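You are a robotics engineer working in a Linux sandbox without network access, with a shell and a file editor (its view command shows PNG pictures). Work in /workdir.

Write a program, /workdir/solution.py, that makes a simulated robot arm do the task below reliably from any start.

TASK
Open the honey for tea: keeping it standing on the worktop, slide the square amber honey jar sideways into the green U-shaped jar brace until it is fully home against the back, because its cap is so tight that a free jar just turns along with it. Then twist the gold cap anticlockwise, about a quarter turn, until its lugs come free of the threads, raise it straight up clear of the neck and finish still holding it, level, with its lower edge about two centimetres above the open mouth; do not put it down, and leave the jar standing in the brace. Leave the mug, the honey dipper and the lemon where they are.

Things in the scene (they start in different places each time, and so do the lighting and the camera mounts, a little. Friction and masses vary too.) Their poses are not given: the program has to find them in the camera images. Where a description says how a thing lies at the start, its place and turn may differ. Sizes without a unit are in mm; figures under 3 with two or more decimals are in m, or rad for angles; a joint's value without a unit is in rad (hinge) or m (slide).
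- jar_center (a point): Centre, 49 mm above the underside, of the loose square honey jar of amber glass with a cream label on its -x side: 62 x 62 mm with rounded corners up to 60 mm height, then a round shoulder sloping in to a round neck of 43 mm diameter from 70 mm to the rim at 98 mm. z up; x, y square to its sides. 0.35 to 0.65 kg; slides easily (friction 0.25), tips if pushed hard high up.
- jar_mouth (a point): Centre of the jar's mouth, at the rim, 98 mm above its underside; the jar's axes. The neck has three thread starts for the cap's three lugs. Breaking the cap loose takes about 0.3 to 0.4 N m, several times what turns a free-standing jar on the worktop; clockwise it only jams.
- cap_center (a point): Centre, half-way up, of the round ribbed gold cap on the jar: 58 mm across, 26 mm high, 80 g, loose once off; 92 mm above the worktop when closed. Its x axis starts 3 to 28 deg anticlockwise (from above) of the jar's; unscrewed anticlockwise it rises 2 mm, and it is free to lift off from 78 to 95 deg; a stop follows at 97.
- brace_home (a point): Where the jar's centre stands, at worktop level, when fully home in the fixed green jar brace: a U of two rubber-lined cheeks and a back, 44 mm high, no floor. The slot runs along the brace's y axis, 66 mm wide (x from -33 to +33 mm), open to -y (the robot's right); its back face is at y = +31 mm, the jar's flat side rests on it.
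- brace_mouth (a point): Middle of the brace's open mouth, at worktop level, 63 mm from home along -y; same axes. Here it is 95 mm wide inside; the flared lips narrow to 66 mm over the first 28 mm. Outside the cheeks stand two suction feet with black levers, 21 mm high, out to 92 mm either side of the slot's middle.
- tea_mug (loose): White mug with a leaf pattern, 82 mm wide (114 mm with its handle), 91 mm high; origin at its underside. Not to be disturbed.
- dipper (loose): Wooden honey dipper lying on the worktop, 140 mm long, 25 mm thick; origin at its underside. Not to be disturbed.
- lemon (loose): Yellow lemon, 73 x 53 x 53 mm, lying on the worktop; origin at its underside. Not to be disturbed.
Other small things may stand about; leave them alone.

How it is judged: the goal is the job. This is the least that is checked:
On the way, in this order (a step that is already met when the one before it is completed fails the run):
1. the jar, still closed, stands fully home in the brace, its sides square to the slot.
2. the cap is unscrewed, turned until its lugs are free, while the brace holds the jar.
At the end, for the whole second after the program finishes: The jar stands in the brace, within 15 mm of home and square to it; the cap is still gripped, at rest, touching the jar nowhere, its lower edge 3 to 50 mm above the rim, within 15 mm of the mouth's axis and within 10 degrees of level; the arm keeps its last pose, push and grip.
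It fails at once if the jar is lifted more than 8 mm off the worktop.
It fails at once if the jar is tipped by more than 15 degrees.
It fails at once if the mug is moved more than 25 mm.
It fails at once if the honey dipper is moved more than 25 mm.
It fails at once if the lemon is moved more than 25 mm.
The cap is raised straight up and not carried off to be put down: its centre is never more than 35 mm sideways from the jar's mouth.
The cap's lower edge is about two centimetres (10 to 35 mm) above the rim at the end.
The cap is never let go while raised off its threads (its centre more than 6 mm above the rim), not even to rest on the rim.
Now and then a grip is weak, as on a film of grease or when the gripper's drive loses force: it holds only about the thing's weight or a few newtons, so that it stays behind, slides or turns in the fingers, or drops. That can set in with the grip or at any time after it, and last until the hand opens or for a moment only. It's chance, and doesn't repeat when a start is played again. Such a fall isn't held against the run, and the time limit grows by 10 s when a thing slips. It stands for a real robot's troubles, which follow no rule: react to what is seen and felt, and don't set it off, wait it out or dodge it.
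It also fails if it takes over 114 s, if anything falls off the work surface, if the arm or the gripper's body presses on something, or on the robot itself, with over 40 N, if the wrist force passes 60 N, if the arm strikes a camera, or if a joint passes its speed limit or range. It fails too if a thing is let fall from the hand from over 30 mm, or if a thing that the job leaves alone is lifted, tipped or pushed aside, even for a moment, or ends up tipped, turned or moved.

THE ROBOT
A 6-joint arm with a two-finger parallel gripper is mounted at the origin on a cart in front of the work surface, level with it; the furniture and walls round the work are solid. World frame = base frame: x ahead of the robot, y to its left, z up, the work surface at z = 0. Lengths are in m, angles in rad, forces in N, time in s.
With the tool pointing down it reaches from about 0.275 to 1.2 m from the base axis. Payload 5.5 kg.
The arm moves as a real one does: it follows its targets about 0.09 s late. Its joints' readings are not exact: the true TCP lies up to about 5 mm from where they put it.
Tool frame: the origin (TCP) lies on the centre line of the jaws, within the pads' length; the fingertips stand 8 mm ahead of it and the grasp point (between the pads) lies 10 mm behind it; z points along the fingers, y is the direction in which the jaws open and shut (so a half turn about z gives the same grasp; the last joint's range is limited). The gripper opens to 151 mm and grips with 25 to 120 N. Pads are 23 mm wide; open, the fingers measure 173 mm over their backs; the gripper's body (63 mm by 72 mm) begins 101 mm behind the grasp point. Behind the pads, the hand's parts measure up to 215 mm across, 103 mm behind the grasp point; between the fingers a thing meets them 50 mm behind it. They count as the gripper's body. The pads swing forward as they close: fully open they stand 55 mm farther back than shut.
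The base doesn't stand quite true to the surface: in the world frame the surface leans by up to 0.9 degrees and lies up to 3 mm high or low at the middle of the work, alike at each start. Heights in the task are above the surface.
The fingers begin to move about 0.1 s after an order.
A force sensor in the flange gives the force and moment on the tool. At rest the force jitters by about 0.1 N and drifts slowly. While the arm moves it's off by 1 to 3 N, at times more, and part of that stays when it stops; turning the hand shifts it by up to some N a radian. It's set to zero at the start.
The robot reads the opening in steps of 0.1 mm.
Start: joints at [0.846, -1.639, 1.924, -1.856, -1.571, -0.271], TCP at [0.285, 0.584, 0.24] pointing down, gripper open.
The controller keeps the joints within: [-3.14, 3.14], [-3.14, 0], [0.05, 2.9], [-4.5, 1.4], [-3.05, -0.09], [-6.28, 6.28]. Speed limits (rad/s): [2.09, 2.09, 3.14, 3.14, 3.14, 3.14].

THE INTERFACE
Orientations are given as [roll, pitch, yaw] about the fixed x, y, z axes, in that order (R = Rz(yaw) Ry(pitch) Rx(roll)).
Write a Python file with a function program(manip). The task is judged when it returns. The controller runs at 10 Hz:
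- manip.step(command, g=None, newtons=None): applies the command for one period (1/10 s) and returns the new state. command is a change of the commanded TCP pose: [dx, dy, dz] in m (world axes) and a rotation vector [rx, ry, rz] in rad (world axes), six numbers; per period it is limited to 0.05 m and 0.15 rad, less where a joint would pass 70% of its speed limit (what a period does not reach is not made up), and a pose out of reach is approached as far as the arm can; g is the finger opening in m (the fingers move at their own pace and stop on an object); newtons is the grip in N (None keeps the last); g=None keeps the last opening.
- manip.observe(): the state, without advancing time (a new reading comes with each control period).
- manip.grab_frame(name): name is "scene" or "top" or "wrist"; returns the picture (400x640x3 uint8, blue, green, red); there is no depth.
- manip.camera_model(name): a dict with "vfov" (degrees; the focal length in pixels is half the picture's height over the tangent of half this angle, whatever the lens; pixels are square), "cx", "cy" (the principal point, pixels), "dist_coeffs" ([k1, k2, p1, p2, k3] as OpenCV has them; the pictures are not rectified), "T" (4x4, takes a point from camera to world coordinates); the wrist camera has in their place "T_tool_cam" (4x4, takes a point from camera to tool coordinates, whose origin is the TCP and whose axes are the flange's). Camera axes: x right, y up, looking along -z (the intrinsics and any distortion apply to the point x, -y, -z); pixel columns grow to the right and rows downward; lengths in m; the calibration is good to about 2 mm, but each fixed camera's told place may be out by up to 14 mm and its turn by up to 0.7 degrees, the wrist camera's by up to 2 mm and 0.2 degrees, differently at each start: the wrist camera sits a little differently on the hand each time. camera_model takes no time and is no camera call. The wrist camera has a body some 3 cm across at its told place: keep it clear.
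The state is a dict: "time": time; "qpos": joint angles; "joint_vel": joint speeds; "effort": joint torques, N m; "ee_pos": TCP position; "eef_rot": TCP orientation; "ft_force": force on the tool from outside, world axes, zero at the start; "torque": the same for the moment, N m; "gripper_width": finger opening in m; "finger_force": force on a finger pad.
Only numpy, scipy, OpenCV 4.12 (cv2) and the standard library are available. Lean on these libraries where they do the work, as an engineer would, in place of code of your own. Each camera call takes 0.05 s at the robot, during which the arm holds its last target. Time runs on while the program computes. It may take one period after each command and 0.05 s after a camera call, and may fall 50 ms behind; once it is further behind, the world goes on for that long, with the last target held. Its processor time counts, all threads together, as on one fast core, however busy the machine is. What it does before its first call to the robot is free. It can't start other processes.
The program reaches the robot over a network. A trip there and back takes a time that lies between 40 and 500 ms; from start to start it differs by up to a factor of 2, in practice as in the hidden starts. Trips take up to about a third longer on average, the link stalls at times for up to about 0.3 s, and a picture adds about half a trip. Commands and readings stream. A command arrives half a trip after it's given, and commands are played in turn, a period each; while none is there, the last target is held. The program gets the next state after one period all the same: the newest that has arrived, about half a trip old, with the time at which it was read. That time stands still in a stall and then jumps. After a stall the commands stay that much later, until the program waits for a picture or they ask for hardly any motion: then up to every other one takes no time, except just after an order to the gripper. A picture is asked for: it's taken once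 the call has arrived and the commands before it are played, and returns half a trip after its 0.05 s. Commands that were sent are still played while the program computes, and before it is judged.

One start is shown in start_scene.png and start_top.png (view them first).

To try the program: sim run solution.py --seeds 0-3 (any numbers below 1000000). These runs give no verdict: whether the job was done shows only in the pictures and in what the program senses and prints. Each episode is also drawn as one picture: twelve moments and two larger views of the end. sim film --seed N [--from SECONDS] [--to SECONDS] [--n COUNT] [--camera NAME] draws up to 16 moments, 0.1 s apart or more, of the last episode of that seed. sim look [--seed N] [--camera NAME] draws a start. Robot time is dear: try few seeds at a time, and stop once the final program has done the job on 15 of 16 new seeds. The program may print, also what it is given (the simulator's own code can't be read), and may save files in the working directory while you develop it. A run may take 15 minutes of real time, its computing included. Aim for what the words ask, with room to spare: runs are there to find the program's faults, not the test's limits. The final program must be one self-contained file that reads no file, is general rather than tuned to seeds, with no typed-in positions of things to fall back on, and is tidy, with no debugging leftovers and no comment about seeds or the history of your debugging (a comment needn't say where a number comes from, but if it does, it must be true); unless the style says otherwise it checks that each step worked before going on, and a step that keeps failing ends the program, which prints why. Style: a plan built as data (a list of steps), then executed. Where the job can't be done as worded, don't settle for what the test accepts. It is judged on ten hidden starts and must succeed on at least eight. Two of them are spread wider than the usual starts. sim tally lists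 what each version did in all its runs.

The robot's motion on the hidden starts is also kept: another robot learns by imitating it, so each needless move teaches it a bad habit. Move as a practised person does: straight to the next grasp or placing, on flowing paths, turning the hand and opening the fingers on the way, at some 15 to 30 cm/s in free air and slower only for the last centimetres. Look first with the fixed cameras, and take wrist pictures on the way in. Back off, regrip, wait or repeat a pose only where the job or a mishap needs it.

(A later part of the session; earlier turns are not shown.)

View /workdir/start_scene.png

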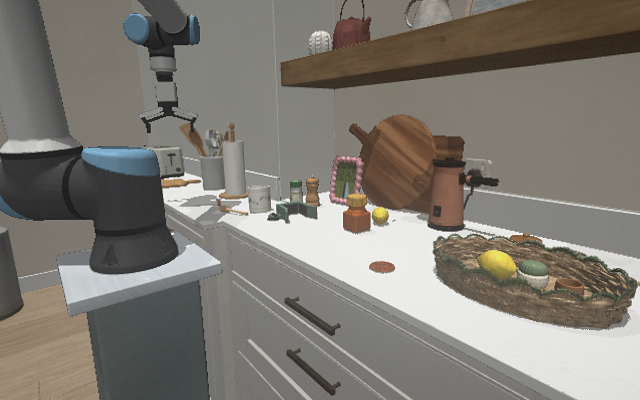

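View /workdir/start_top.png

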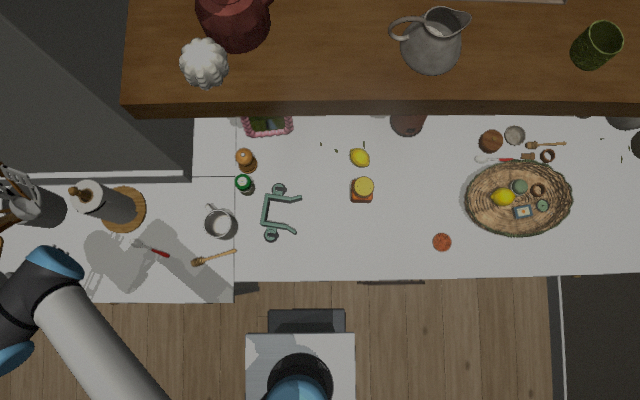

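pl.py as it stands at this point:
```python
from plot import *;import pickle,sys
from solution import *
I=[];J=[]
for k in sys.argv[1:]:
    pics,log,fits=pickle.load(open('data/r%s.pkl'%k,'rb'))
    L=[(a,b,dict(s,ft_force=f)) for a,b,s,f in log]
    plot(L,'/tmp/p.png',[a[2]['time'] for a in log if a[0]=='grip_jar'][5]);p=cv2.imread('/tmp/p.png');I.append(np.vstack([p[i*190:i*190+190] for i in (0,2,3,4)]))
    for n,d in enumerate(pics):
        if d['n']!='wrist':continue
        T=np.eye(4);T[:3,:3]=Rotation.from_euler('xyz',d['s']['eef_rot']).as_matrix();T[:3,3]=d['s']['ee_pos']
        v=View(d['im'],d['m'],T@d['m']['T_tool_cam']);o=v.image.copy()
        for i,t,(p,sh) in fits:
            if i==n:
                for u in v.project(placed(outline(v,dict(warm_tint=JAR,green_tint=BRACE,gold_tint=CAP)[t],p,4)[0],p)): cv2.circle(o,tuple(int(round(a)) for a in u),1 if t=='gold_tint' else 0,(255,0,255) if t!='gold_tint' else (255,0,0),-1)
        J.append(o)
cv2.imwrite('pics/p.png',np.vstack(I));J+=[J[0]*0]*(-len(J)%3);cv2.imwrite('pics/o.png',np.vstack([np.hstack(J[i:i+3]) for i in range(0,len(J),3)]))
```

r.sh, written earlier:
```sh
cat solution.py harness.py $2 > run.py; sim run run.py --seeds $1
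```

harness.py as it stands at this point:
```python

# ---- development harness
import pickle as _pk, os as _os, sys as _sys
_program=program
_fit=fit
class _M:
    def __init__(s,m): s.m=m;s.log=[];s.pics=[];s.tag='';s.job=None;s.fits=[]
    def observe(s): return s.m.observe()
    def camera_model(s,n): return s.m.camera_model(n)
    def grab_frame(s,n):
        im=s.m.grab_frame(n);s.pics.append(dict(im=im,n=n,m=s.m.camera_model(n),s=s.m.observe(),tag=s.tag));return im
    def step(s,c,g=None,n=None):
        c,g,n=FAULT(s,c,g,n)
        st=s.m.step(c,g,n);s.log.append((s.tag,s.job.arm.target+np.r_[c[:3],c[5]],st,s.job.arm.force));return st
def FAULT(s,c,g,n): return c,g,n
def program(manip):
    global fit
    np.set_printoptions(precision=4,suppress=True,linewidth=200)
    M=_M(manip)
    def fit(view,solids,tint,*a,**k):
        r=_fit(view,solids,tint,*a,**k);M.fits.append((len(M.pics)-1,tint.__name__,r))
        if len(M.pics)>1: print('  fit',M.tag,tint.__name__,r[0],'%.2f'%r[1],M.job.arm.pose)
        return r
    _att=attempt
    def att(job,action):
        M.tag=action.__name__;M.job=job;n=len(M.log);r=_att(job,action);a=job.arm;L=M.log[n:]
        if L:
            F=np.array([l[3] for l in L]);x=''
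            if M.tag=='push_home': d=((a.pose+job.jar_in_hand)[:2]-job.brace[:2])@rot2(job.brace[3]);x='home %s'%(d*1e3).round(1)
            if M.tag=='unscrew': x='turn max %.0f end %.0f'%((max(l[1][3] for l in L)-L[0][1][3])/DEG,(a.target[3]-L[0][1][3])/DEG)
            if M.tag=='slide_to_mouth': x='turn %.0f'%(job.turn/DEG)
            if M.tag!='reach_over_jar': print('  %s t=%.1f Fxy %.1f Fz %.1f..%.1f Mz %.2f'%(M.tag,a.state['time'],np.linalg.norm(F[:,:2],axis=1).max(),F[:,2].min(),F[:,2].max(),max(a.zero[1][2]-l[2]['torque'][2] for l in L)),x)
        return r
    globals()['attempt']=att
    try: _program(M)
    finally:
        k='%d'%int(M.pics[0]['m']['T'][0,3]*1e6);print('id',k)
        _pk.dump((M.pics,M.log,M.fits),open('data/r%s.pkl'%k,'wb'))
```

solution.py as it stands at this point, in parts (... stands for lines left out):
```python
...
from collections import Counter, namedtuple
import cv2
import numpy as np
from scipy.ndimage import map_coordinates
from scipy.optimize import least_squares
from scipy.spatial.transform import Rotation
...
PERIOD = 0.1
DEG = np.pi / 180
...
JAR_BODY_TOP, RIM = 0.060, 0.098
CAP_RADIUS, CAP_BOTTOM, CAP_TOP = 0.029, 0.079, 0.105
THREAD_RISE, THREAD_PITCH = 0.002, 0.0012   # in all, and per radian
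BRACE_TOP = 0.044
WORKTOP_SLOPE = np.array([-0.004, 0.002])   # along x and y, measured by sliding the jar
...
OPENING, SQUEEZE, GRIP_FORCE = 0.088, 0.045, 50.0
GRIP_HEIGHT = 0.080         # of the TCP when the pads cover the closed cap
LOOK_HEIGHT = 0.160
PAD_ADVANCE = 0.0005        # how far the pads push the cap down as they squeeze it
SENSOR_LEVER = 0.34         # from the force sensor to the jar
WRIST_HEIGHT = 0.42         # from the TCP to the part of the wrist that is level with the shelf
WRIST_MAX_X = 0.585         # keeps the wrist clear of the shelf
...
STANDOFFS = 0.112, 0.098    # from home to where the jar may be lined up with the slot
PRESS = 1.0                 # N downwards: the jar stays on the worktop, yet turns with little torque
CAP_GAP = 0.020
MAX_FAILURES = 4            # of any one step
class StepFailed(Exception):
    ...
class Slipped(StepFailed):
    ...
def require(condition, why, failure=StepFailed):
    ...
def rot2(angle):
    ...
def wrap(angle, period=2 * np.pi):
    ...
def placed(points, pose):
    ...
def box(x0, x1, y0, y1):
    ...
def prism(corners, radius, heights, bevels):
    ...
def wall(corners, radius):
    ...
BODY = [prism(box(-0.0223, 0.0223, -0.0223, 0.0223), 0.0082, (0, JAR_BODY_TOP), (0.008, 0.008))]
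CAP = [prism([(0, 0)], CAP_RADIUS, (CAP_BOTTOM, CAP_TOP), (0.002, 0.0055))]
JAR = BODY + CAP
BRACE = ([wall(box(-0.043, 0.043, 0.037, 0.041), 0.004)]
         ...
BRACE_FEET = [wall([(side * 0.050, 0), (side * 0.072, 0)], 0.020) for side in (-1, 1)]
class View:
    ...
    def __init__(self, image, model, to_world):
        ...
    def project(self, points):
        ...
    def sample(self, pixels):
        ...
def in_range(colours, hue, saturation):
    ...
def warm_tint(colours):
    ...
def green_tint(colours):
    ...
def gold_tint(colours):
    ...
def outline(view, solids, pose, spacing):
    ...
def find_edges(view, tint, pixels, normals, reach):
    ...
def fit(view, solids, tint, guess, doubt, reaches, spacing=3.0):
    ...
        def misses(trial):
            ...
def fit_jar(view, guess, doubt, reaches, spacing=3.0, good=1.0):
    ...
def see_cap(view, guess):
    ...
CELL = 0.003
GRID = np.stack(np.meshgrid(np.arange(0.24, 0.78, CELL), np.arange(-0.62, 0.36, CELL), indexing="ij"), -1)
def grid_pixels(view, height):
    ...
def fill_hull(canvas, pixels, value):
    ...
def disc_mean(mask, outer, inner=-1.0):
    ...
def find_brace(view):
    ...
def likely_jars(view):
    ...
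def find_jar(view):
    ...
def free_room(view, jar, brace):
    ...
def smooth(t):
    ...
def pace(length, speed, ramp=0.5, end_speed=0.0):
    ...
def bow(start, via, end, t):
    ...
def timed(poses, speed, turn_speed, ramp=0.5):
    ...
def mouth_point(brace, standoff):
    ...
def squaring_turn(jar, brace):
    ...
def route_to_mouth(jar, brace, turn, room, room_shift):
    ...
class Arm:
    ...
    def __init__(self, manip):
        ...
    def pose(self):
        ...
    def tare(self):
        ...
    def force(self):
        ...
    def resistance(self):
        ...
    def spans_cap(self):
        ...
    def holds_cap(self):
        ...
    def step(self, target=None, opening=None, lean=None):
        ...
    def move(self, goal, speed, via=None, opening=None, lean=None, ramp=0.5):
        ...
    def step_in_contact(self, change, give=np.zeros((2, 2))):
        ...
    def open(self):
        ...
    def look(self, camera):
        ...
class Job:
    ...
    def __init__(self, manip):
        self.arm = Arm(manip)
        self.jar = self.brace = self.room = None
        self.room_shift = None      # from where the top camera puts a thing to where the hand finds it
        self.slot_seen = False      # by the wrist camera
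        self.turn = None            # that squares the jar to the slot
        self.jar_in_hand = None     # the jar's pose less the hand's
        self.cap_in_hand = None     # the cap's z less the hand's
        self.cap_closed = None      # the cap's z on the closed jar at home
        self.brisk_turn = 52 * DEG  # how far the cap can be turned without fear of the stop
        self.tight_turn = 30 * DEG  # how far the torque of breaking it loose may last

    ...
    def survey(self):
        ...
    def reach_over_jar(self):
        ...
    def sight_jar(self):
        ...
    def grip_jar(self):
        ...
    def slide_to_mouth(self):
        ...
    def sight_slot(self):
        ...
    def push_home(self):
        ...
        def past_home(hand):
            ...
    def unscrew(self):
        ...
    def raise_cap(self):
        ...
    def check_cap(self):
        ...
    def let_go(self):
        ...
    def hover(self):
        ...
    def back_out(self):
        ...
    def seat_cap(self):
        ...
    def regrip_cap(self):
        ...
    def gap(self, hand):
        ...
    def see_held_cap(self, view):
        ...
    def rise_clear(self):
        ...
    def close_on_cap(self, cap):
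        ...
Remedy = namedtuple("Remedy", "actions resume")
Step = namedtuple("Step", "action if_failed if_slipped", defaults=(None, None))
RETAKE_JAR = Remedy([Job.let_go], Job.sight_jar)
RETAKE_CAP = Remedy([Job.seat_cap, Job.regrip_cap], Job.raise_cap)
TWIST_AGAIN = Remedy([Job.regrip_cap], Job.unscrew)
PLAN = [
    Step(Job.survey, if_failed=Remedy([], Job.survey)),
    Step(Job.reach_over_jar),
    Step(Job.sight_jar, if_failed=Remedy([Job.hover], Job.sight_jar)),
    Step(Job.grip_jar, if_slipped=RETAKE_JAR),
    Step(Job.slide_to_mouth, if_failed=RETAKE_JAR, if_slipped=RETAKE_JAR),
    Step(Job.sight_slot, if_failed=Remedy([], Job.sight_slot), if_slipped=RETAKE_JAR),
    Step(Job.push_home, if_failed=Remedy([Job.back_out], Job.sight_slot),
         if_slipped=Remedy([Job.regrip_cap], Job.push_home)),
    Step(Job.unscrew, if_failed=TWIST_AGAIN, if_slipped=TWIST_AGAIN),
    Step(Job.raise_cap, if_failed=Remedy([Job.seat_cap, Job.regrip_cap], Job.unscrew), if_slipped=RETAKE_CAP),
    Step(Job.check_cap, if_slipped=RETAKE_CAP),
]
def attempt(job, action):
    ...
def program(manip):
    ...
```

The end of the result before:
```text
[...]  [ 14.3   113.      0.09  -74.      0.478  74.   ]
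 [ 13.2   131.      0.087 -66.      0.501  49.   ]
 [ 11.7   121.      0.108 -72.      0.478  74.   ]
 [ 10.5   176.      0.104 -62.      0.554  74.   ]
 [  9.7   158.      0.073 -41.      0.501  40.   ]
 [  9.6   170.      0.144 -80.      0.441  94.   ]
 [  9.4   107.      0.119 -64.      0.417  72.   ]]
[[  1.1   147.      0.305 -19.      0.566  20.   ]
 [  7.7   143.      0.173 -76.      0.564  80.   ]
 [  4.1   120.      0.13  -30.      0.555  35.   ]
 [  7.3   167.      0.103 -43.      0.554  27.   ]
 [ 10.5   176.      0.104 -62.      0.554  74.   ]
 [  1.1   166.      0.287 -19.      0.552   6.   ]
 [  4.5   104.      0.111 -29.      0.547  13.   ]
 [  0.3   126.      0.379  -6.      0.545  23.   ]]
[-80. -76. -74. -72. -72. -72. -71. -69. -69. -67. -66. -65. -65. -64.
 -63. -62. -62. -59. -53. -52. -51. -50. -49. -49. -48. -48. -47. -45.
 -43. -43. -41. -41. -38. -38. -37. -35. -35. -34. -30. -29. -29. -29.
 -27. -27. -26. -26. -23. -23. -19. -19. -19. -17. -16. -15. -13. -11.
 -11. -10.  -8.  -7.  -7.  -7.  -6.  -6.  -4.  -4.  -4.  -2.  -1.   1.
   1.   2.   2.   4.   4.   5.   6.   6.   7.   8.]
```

```bash
cd /workdir; sh r.sh 149,113,143,170 | tee out.txt; python3 pl.py $(awk '$1=="id"{print $2}' out.txt)
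```

View /workdir/pics/o.png

```text
seed 149: ran (23.32 s, 0.08 s of it while the program computed)
  peaks (forces smoothed over 0.04 s; joint_speed as a share of its limit): {'wrist_N': 9.02, 'joint_speed': 0.35}
  printed:
      fit sight_jar warm_tint [ 0.5112 -0.2953  0.0052 -0.5323] 0.92 [ 0.4988 -0.2945  0.16    1.0175]
      grip_jar t=7.2 Fxy 1.1 Fz -0.6..4.3 Mz 0.00 
      slide_to_mouth t=8.8 Fxy 1.5 Fz -1.3..4.7 Mz -0.02 turn -52
      fit sight_slot green_tint [ 0.5225 -0.1336  0.0041  0.1367] 0.61 [ 0.5386 -0.2463  0.0856  0.1128]
      fit sight_slot warm_tint [ 0.539  -0.2457  0.0052 -1.4421] 0.62 [ 0.5386 -0.2463  0.0856  0.1128]
      fit sight_slot gold_tint [ 0.5394 -0.246   0.006   0.1127] 0.71 [ 0.5386 -0.2463  0.0856  0.1128]
      push_home t=13.6 Fxy 7.2 Fz -1.1..3.4 Mz -0.10 home [0.4 2.9]
      unscrew t=19.3 Fxy 8.8 Fz -1.4..4.6 Mz 0.32 turn max 83 end 72
      raise_cap t=21.1 Fxy 7.0 Fz -1.7..1.2 Mz 0.27 
      fit check_cap gold_tint [ 0.5228 -0.1341  0.0449  1.3729] 0.71 [ 0.5229 -0.135   0.1245  1.3725]
    Done: the cap is held 20 mm above the rim.
    id 310526
seed 113: ran (19.07 s, 0.07 s of it while the program computed)
  peaks (forces smoothed over 0.04 s; joint_speed as a share of its limit): {'wrist_N': 10.82, 'joint_speed': 0.34}
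  printed:
      fit sight_jar warm_tint [ 0.4809 -0.1149  0.0073 -0.2458] 0.99 [ 0.4891 -0.1083  0.16    1.3335]
      grip_jar t=5.9 Fxy 4.0 Fz -0.0..12.3 Mz 0.01 
      slide_to_mouth t=7.8 Fxy 1.5 Fz -2.6..6.5 Mz 0.01 turn -74
      fit sight_slot green_tint [0.4284 0.0727 0.0036 0.0547] 0.59 [ 0.435  -0.0371  0.0882  0.049 ]
      fit sight_slot warm_tint [ 0.4358 -0.0378  0.0076 -1.5003] 0.70 [ 0.435  -0.0371  0.0882  0.049 ]
      fit sight_slot gold_tint [ 0.4344 -0.038   0.0053  0.0494] 0.74 [ 0.435  -0.0371  0.0882  0.049 ]
      push_home t=12.0 Fxy 8.3 Fz 0.1..1.7 Mz -0.05 home [0.4 3. ]
      unscrew t=15.5 Fxy 12.9 Fz -1.2..3.5 Mz 0.47 turn max 63 end 53
      raise_cap t=17.1 Fxy 4.2 Fz -2.7..0.1 Mz 0.05 
      fit check_cap gold_tint [0.4283 0.074  0.0443 0.9864] 0.73 [0.428  0.075  0.1272 0.9859]
    Done: the cap is held 20 mm above the rim.
    id 329611
seed 143: ran (20.32 s, 0.16 s of it while the program computed)
  peaks (forces smoothed over 0.04 s; joint_speed as a share of its limit): {'wrist_N': 10.79, 'joint_speed': 0.34}
  printed:
      fit sight_jar warm_tint [ 0.5655 -0.2928  0.0036 -0.1304] 0.98 [ 0.562 -0.287  0.16   1.413]
      grip_jar t=6.7 Fxy 2.6 Fz -0.7..12.6 Mz 0.01 
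      slide_to_mouth t=8.8 Fxy 1.5 Fz -2.9..5.9 Mz 0.02 turn -79
      fit sight_slot green_tint [ 0.4596 -0.033   0.0018  0.0831] 0.60 [ 0.4715 -0.1442  0.0847  0.0415]
      fit sight_slot warm_tint [ 0.4725 -0.1439  0.0042 -1.5051] 0.55 [ 0.4715 -0.1442  0.0847  0.0415]
      fit sight_slot gold_tint [ 0.4725 -0.1448  0.0041  0.0414] 0.71 [ 0.4715 -0.1442  0.0847  0.0415]
      push_home t=13.3 Fxy 9.7 Fz -0.2..2.7 Mz 0.03 home [0.6 3.1]
      unscrew t=16.5 Fxy 13.1 Fz -1.0..2.8 Mz 0.33 turn max 62 end 51
      raise_cap t=18.2 Fxy 7.1 Fz -2.0..1.9 Mz 0.13 
      fit check_cap gold_tint [ 0.4606 -0.033   0.0434  0.9568] 0.71 [ 0.4595 -0.0335  0.1238  0.9569]
    Done: the cap is held 20 mm above the rim.
    id 327016
seed 170: ran (20.3 s, 0.09 s of it while the program computed)
  peaks (forces smoothed over 0.04 s; joint_speed as a share of its limit): {'wrist_N': 11.06, 'joint_speed': 0.39}
  printed:
      fit sight_jar warm_tint [ 0.4416 -0.2461  0.0051  0.1054] 0.99 [ 0.4378 -0.233   0.16    0.1258]
      grip_jar t=6.7 Fxy 0.3 Fz -0.4..5.7 Mz 0.01 
      slide_to_mouth t=8.2 Fxy 2.2 Fz -3.5..6.0 Mz 0.01 turn 10
      fit sight_slot green_tint [0.4289 0.0012 0.0031 0.2867] 0.61 [ 0.4603 -0.1062  0.0857  0.3035]
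      fit sight_slot warm_tint [ 0.4596 -0.1054  0.0051  0.2781] 0.73 [ 0.4603 -0.1062  0.0857  0.3035]
      fit sight_slot gold_tint [ 0.4594 -0.1054  0.0047  0.3042] 0.72 [ 0.4603 -0.1062  0.0857  0.3035]
      push_home t=12.9 Fxy 9.0 Fz -1.0..2.1 Mz 0.01 home [0.3 2.6]
      unscrew t=16.4 Fxy 11.6 Fz -1.1..4.4 Mz 0.47 turn max 63 end 53
      raise_cap t=18.1 Fxy 6.3 Fz -2.2..-0.2 Mz 0.13 
      fit check_cap gold_tint [0.4284 0.0003 0.0436 1.23  ] 0.71 [0.4296 0.0006 0.1248 1.2296]
    Done: the cap is held 20 mm above the rim.
    id 287705
seed 113 drawn, picture: /workdir/pics/film_31_113.png
seed 143 drawn, picture: /workdir/pics/film_31_143.png
seed 149 drawn, picture: /workdir/pics/film_31_149.png
seed 170 drawn, picture: /workdir/pics/film_31_170.png
4 run
```

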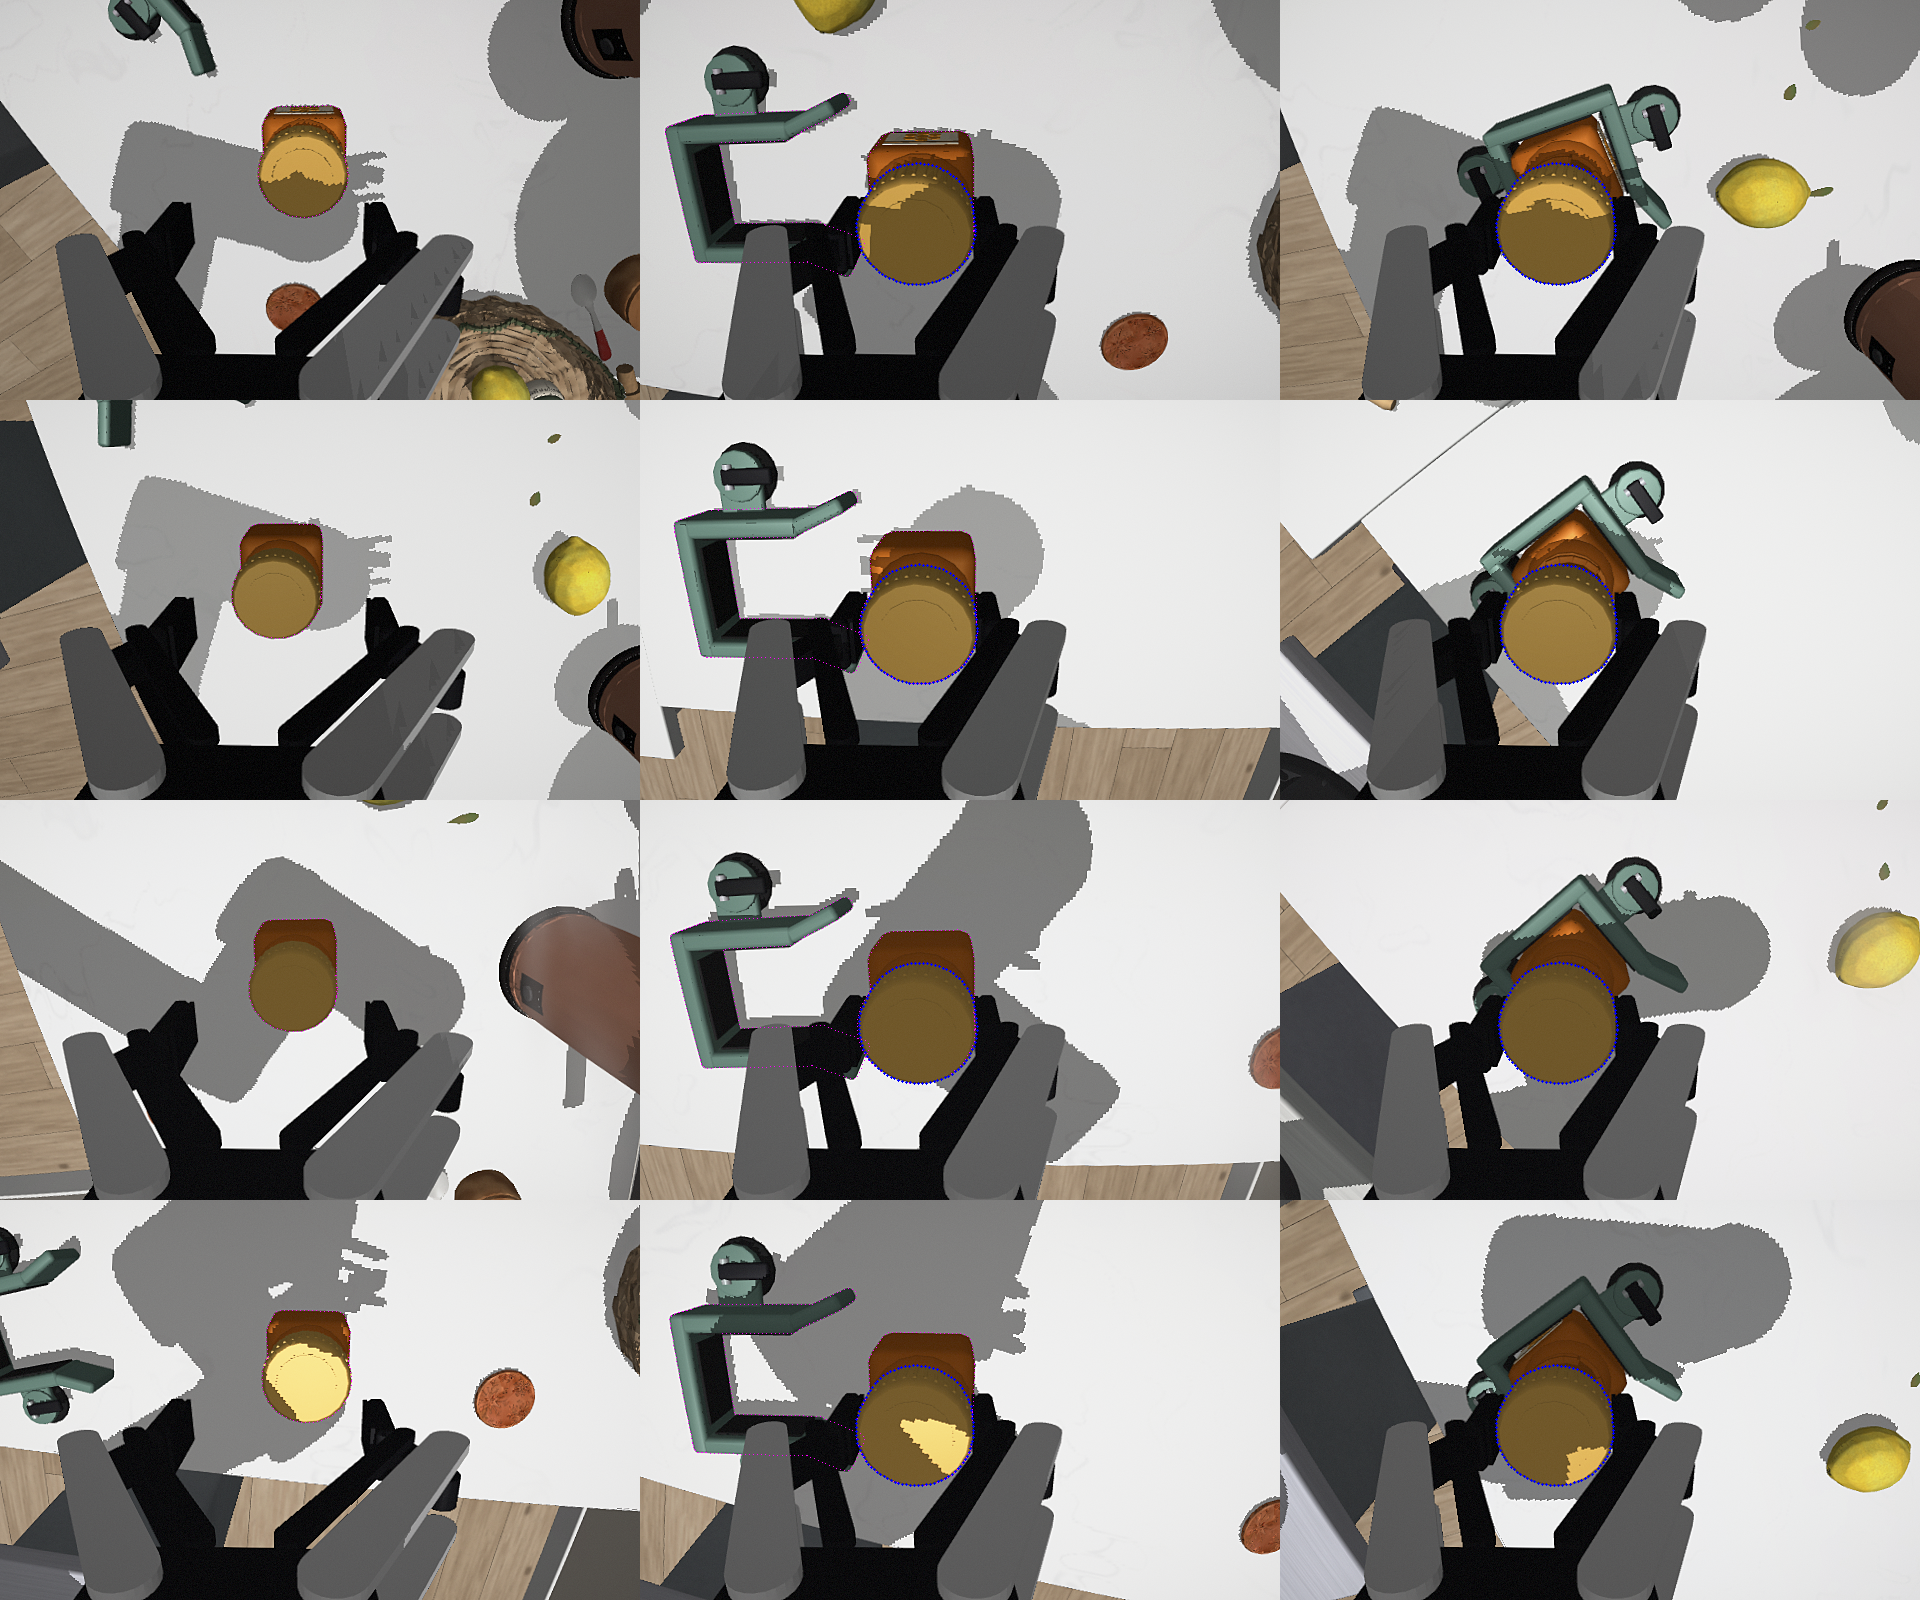

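```bash
cd /workdir; sed -i 's/self.brisk_turn = 52 \* DEG/self.brisk_turn = 50 * DEG/' solution.py
python3 - <<'E'
h=open('harness.py').read()
h=h.replace("st=s.m.step(c,g,n);","st=FAKE(s,s.m.step(c,g,n));").replace("def observe(s): return s.m.observe()","def observe(s): return FAKE(s,s.m.observe())")
h=h.replace("def FAULT(","def FAKE(s,st): return st\ndef FAULT(")
h=h.replace("            if M.tag=='slide_to_mouth'","            if M.tag=='raise_cap': x='pulls %s'%np.round([-l[3][2] for l in L if 0.0012<l[2]['ee_pos'][2]-L[0][1][2]+.0006<.004],1)\n            if M.tag=='slide_to_mouth'")
h=h.replace("if len(M.pics)>1: print","if len(M.pics)>1 and VERB: print").replace("_fit=fit\n","_fit=fit;VERB=True\n")
open('harness.py','w').write(h)
E
cat > fault.py <<'E'
# events: (tag, step within tag, kind)
_S=dict(tag=None,n=0,on=None,left=0)
def FAULT(s,c,g,n):
    if s.tag!=_S['tag']: _S.update(tag=s.tag,n=0)
    _S['n']+=1
    if g is not None and g>.07: _S['on']=None
    if EV and EV[0][0]==s.tag and _S['n']>=EV[0][1]:
        k=EV.pop(0)[2];_S['on']=k;_S['left']=4;print('   INJECT',k,s.tag)
        if k in('grease','blip'): g=.0595
    if _S['on']=='blip':
        _S['left']-=1
        if _S['left']==0: g=.045;_S['on']=None
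    if _S['on']=='stop':
        _S['left']-=1
        if _S['left']==0:_S['on']=None
    return c,g,n
def FAKE(s,st):
    st=dict(st)
    if _S['on']=='grease': st['finger_force']=50.
    if _S['on']=='weak': st['finger_force']=6.
    if _S['on']=='stop': st['torque']=st['torque']-[0,0,.7]
    return st
E
t(){ cp fault.py f$1.py; echo "$3" >> f$1.py; cat solution.py harness.py f$1.py > run$1.py; sim run run$1.py --seeds $2 > out$1.txt; cat out$1.txt; }
t 1 201 "EV=[('unscrew',7,'grease'),('raise_cap',13,'blip')]"
t 2 202 "EV=[('push_home',12,'weak'),('unscrew',5,'stop'),('raise_cap',14,'weak')]"
t 3 203 "EV=[('slide_to_mouth',6,'grease'),('raise_cap',3,'grease')]"
```

```text
seed 201: ran (52.12 s, 0.08 s of it while the program computed)
  peaks (forces smoothed over 0.04 s; joint_speed as a share of its limit): {'wrist_N': 10.71, 'joint_speed': 0.38}
  printed:
      fit sight_jar warm_tint [ 0.437  -0.2585  0.0032 -0.0319] 0.92 [ 0.4336 -0.2454  0.16    0.0454]
      grip_jar t=7.0 Fxy 2.3 Fz 0.0..14.9 Mz 0.00 
      slide_to_mouth t=8.2 Fxy 2.6 Fz -1.3..5.7 Mz -0.01 turn 4
      fit sight_slot green_tint [ 0.4931 -0.1189  0.0023  0.0429] 0.49 [ 0.4973 -0.2335  0.0836  0.1108]
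      fit sight_slot warm_tint [ 0.4966 -0.2333  0.0031  0.0503] 0.67 [ 0.4973 -0.2335  0.0836  0.1108]
      fit sight_slot gold_tint [ 0.4972 -0.2336  0.004   0.1107] 0.72 [ 0.4973 -0.2335  0.0836  0.1108]
      push_home t=13.5 Fxy 8.2 Fz -3.2..3.3 Mz 0.00 home [0.2 3.4]
       INJECT grease unscrew
    unscrew: there is no stop to be felt: the fingers slip round the cap
      unscrew t=23.6 Fxy 10.2 Fz -1.1..4.5 Mz 0.06 turn max 115 end 115
      fit regrip_cap gold_tint [ 0.4933 -0.1179  0.0051  0.0001] 0.93 [ 0.4934 -0.1177  0.0845  2.1289]
      regrip_cap t=26.6 Fxy 2.2 Fz -0.9..11.9 Mz 0.02 
      unscrew t=34.1 Fxy 7.0 Fz -2.4..6.1 Mz 0.71 turn max 49 end 38
       INJECT blip raise_cap
      raise_cap t=35.9 Fxy 6.5 Fz -0.8..2.9 Mz 0.66 pulls [ 0.3  0.1 -0.  -0.1  0.2]
    check_cap: the grip on the cap has failed
      fit regrip_cap gold_tint [ 0.4955 -0.1201  0.0062 -0.0004] 0.98 [ 0.4936 -0.1193  0.1233  1.24  ]
      regrip_cap t=43.0 Fxy 0.5 Fz 0.0..2.7 Mz 0.01 
    raise_cap: the grip on the cap has failed
      raise_cap t=43.1 Fxy 0.5 Fz 2.2..2.2 Mz -0.00 pulls []
      fit seat_cap gold_tint [ 0.4956 -0.1202  0.0065  1.2407] 0.76 [ 0.4955 -0.12    0.0872  1.24  ]
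      seat_cap t=44.9 Fxy 0.3 Fz -1.0..1.2 Mz 0.01 
      fit regrip_cap gold_tint [ 0.4957 -0.1202  0.0059 -0.    ] 0.92 [ 0.4955 -0.1201  0.0855  1.24  ]
      regrip_cap t=47.9 Fxy 0.5 Fz -0.9..3.0 Mz 0.01 
      raise_cap t=49.8 Fxy 0.5 Fz -1.2..2.6 Mz 0.01 pulls [0.9 0.8 0.7 0.7]
      fit check_cap gold_tint [ 0.4957 -0.1204  0.0424  1.2403] 0.73 [ 0.4956 -0.1202  0.1233  1.24  ]
    Done: the cap is held 20 mm above the rim.
    id 281702
seed 201 drawn, picture: /workdir/pics/film_32_201.png
1 run
seed 202: ran (42.09 s, 0.14 s of it while the program computed)
  peaks (forces smoothed over 0.04 s; joint_speed as a share of its limit): {'wrist_N': 12.15, 'joint_speed': 0.33}
  printed:
      fit sight_jar warm_tint [ 0.5573 -0.3657  0.0035 -0.128 ] 0.93 [ 0.5669 -0.3686  0.16   -0.1492]
      grip_jar t=7.0 Fxy 2.3 Fz -1.5..13.7 Mz 0.01 
      slide_to_mouth t=9.3 Fxy 1.7 Fz -4.1..5.0 Mz 0.02 turn 13
      fit sight_slot green_tint [0.508  0.0132 0.0022 0.1089] 0.62 [ 0.5199 -0.0979  0.0844  0.0826]
      fit sight_slot warm_tint [ 0.5193 -0.0974  0.0037  0.128 ] 0.63 [ 0.5199 -0.0979  0.0844  0.0826]
      fit sight_slot gold_tint [ 0.5198 -0.0976  0.0044  0.0829] 0.71 [ 0.5199 -0.0979  0.0844  0.0826]
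       INJECT weak push_home
    push_home: the grip on the cap has failed
      push_home t=11.0 Fxy 2.1 Fz 0.5..1.4 Mz 0.01 home [  0.2 -85. ]
      fit regrip_cap gold_tint [ 0.5186 -0.0779  0.0022  0.    ] 0.00 [ 0.5144 -0.0401  0.0843  0.0878]
      fit regrip_cap gold_tint [ 0.5186 -0.0779  0.0022  0.    ] 0.00 [ 0.5186 -0.078   0.16    0.0877]
    regrip_cap: the wrist camera does not find the cap
      regrip_cap t=14.1 Fxy 1.8 Fz -2.4..1.8 Mz 0.01 
    push_home: the grip on the cap has failed
      fit regrip_cap gold_tint [ 0.5146 -0.0408  0.0056 -0.0005] 0.91 [ 0.5186 -0.0779  0.16    0.0878]
      regrip_cap t=16.4 Fxy 5.4 Fz -0.7..14.5 Mz 0.01 
      push_home t=19.1 Fxy 8.7 Fz -3.1..8.2 Mz 0.00 home [0.8 2.2]
       INJECT stop unscrew
      unscrew t=20.3 Fxy 13.3 Fz -0.8..3.9 Mz 0.75 turn max 12 end -3
       INJECT weak raise_cap
    raise_cap: the grip on the cap has failed
      raise_cap t=21.7 Fxy 2.0 Fz -6.3..-1.5 Mz -0.03 pulls [5.8 6.3 6.1 6.1 6.2 6.2]
      fit seat_cap gold_tint [0.5082 0.014  0.009  0.0347] 0.70 [0.5081 0.0136 0.0906 0.0347]
      seat_cap t=23.1 Fxy 2.2 Fz -6.4..-3.8 Mz -0.03 
      fit regrip_cap gold_tint [ 0.5095  0.0133  0.0049 -0.0002] 0.95 [0.5086 0.0136 0.0876 0.0347]
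      regrip_cap t=25.5 Fxy 1.8 Fz -6.2..6.4 Mz 0.00 
    raise_cap: the lugs are still under the threads
      raise_cap t=27.9 Fxy 1.6 Fz -5.3..6.3 Mz -0.01 pulls [5.1 5.  5.  4.9 5. ]
      fit seat_cap gold_tint [0.509  0.0137 0.0087 0.0347] 0.70 [0.5092 0.0133 0.0896 0.0346]
      seat_cap t=29.1 Fxy 1.6 Fz -5.3..-2.9 Mz -0.04 
      fit regrip_cap gold_tint [0.5097 0.0137 0.0053 0.    ] 0.96 [0.5097 0.0131 0.0871 0.0347]
      regrip_cap t=31.2 Fxy 3.0 Fz -4.8..13.1 Mz 0.01 
      unscrew t=38.5 Fxy 7.3 Fz -1.9..5.8 Mz 0.39 turn max 62 end 52
      raise_cap t=40.1 Fxy 6.2 Fz -1.5..1.7 Mz 0.07 pulls [0.6 1.5 1.3 1.1 1.2]
      fit check_cap gold_tint [0.5093 0.0116 0.0438 0.9624] 0.71 [0.5098 0.0116 0.1251 0.9623]
    Done: the cap is held 19 mm above the rim.
    id 315318
seed 202 drawn, picture: /workdir/pics/film_33_202.png
1 run
seed 203: ran (37.29 s, 0.17 s of it while the program computed)
  peaks (forces smoothed over 0.04 s; joint_speed as a share of its limit): {'wrist_N': 18.93, 'joint_speed': 0.32}
  printed:
      fit sight_jar warm_tint [ 0.5642 -0.2454  0.0033  0.4661] 1.00 [ 0.5585 -0.2204  0.1599  0.4967]
      grip_jar t=6.5 Fxy 0.8 Fz -0.7..4.4 Mz 0.01 
       INJECT grease slide_to_mouth
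      slide_to_mouth t=8.1 Fxy 4.4 Fz -3.5..4.8 Mz -0.01 turn -38
      fit sight_slot green_tint [ 0.5096  0.0045  0.0021 -0.1923] 0.59 [ 0.4887 -0.1073  0.0842 -0.1678]
      fit sight_slot warm_tint [ 0.4928 -0.1102  0.0037 -0.2162] 0.15 [ 0.4887 -0.1073  0.0842 -0.1678]
      fit sight_slot warm_tint [ 0.4847 -0.1061  0.0037  0.2341] 0.09 [ 0.4887 -0.1073  0.0842 -0.1678]
      fit sight_slot warm_tint [ 0.4873 -0.1075  0.0037 -0.8242] 0.06 [ 0.4887 -0.1073  0.0842 -0.1678]
    sight_slot: the jar has slid in the fingers
      let_go t=9.1 Fxy 1.4 Fz 0.1..0.5 Mz -0.01 
      fit sight_jar warm_tint [ 0.5025 -0.1111  0.0046 -0.6175] 0.77 [ 0.4886 -0.1072  0.0841 -0.1679]
      grip_jar t=12.2 Fxy 2.3 Fz -2.4..7.4 Mz 0.02 
      slide_to_mouth t=14.0 Fxy 2.3 Fz -1.8..7.4 Mz 0.01 turn -66
      fit sight_slot green_tint [ 0.5045  0.0025  0.0055 -0.1007] 0.07 [ 0.4882 -0.1056  0.0853 -1.3134]
      fit sight_slot warm_tint [ 0.4875 -0.106   0.0046 -1.7507] 0.62 [ 0.4882 -0.1056  0.0853 -1.3134]
      fit sight_slot gold_tint [ 0.4873 -0.1049  0.0031 -1.3138] 0.93 [ 0.4882 -0.1056  0.0853 -1.3134]
      push_home t=18.3 Fxy 8.5 Fz -0.0..1.6 Mz -0.03 home [0.4 1.7]
      unscrew t=24.3 Fxy 10.9 Fz -1.4..2.8 Mz 0.96 turn max 88 end 78
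       INJECT grease raise_cap
      raise_cap t=26.0 Fxy 3.2 Fz -1.8..1.1 Mz 0.05 pulls [1.8 0.7 0.3 0.7 0.4]
      fit check_cap gold_tint [0.5105 0.0032 0.006  0.0418] 0.95 [0.5115 0.0037 0.1242 0.0417]
    check_cap: the cap has slid in the fingers
      fit seat_cap gold_tint [0.5108 0.0031 0.0055 0.0421] 0.97 [0.5115 0.0037 0.1242 0.0417]
      seat_cap t=27.8 Fxy 0.1 Fz -0.3..0.5 Mz 0.02 
      fit regrip_cap gold_tint [0.5108 0.0031 0.0055 0.0007] 0.94 [0.5115 0.0037 0.1219 0.0417]
      regrip_cap t=30.3 Fxy 0.9 Fz -0.2..3.8 Mz 0.01 
    raise_cap: the grip on the cap has failed
      raise_cap t=30.5 Fxy 0.5 Fz 2.6..2.7 Mz 0.01 pulls []
      fit seat_cap gold_tint [0.5107 0.0025 0.0054 0.042 ] 0.92 [0.5108 0.003  0.0872 0.0416]
      seat_cap t=31.7 Fxy 2.4 Fz -1.1..6.1 Mz 0.06 
      fit regrip_cap gold_tint [ 0.5109  0.0023  0.005  -0.0001] 0.90 [0.5108 0.003  0.0857 0.0417]
      regrip_cap t=33.9 Fxy 7.6 Fz -0.3..17.8 Mz 0.11 
      raise_cap t=35.4 Fxy 1.3 Fz -1.5..3.6 Mz 0.04 pulls [0.9 0.9 0.8 0.9 1.2]
      fit check_cap gold_tint [0.5109 0.0017 0.0417 0.0418] 0.97 [0.5109 0.0023 0.1225 0.0417]
    Done: the cap is held 20 mm above the rim.
    id 284973
seed 203 drawn, picture: /workdir/pics/film_34_203.png
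1 run
```

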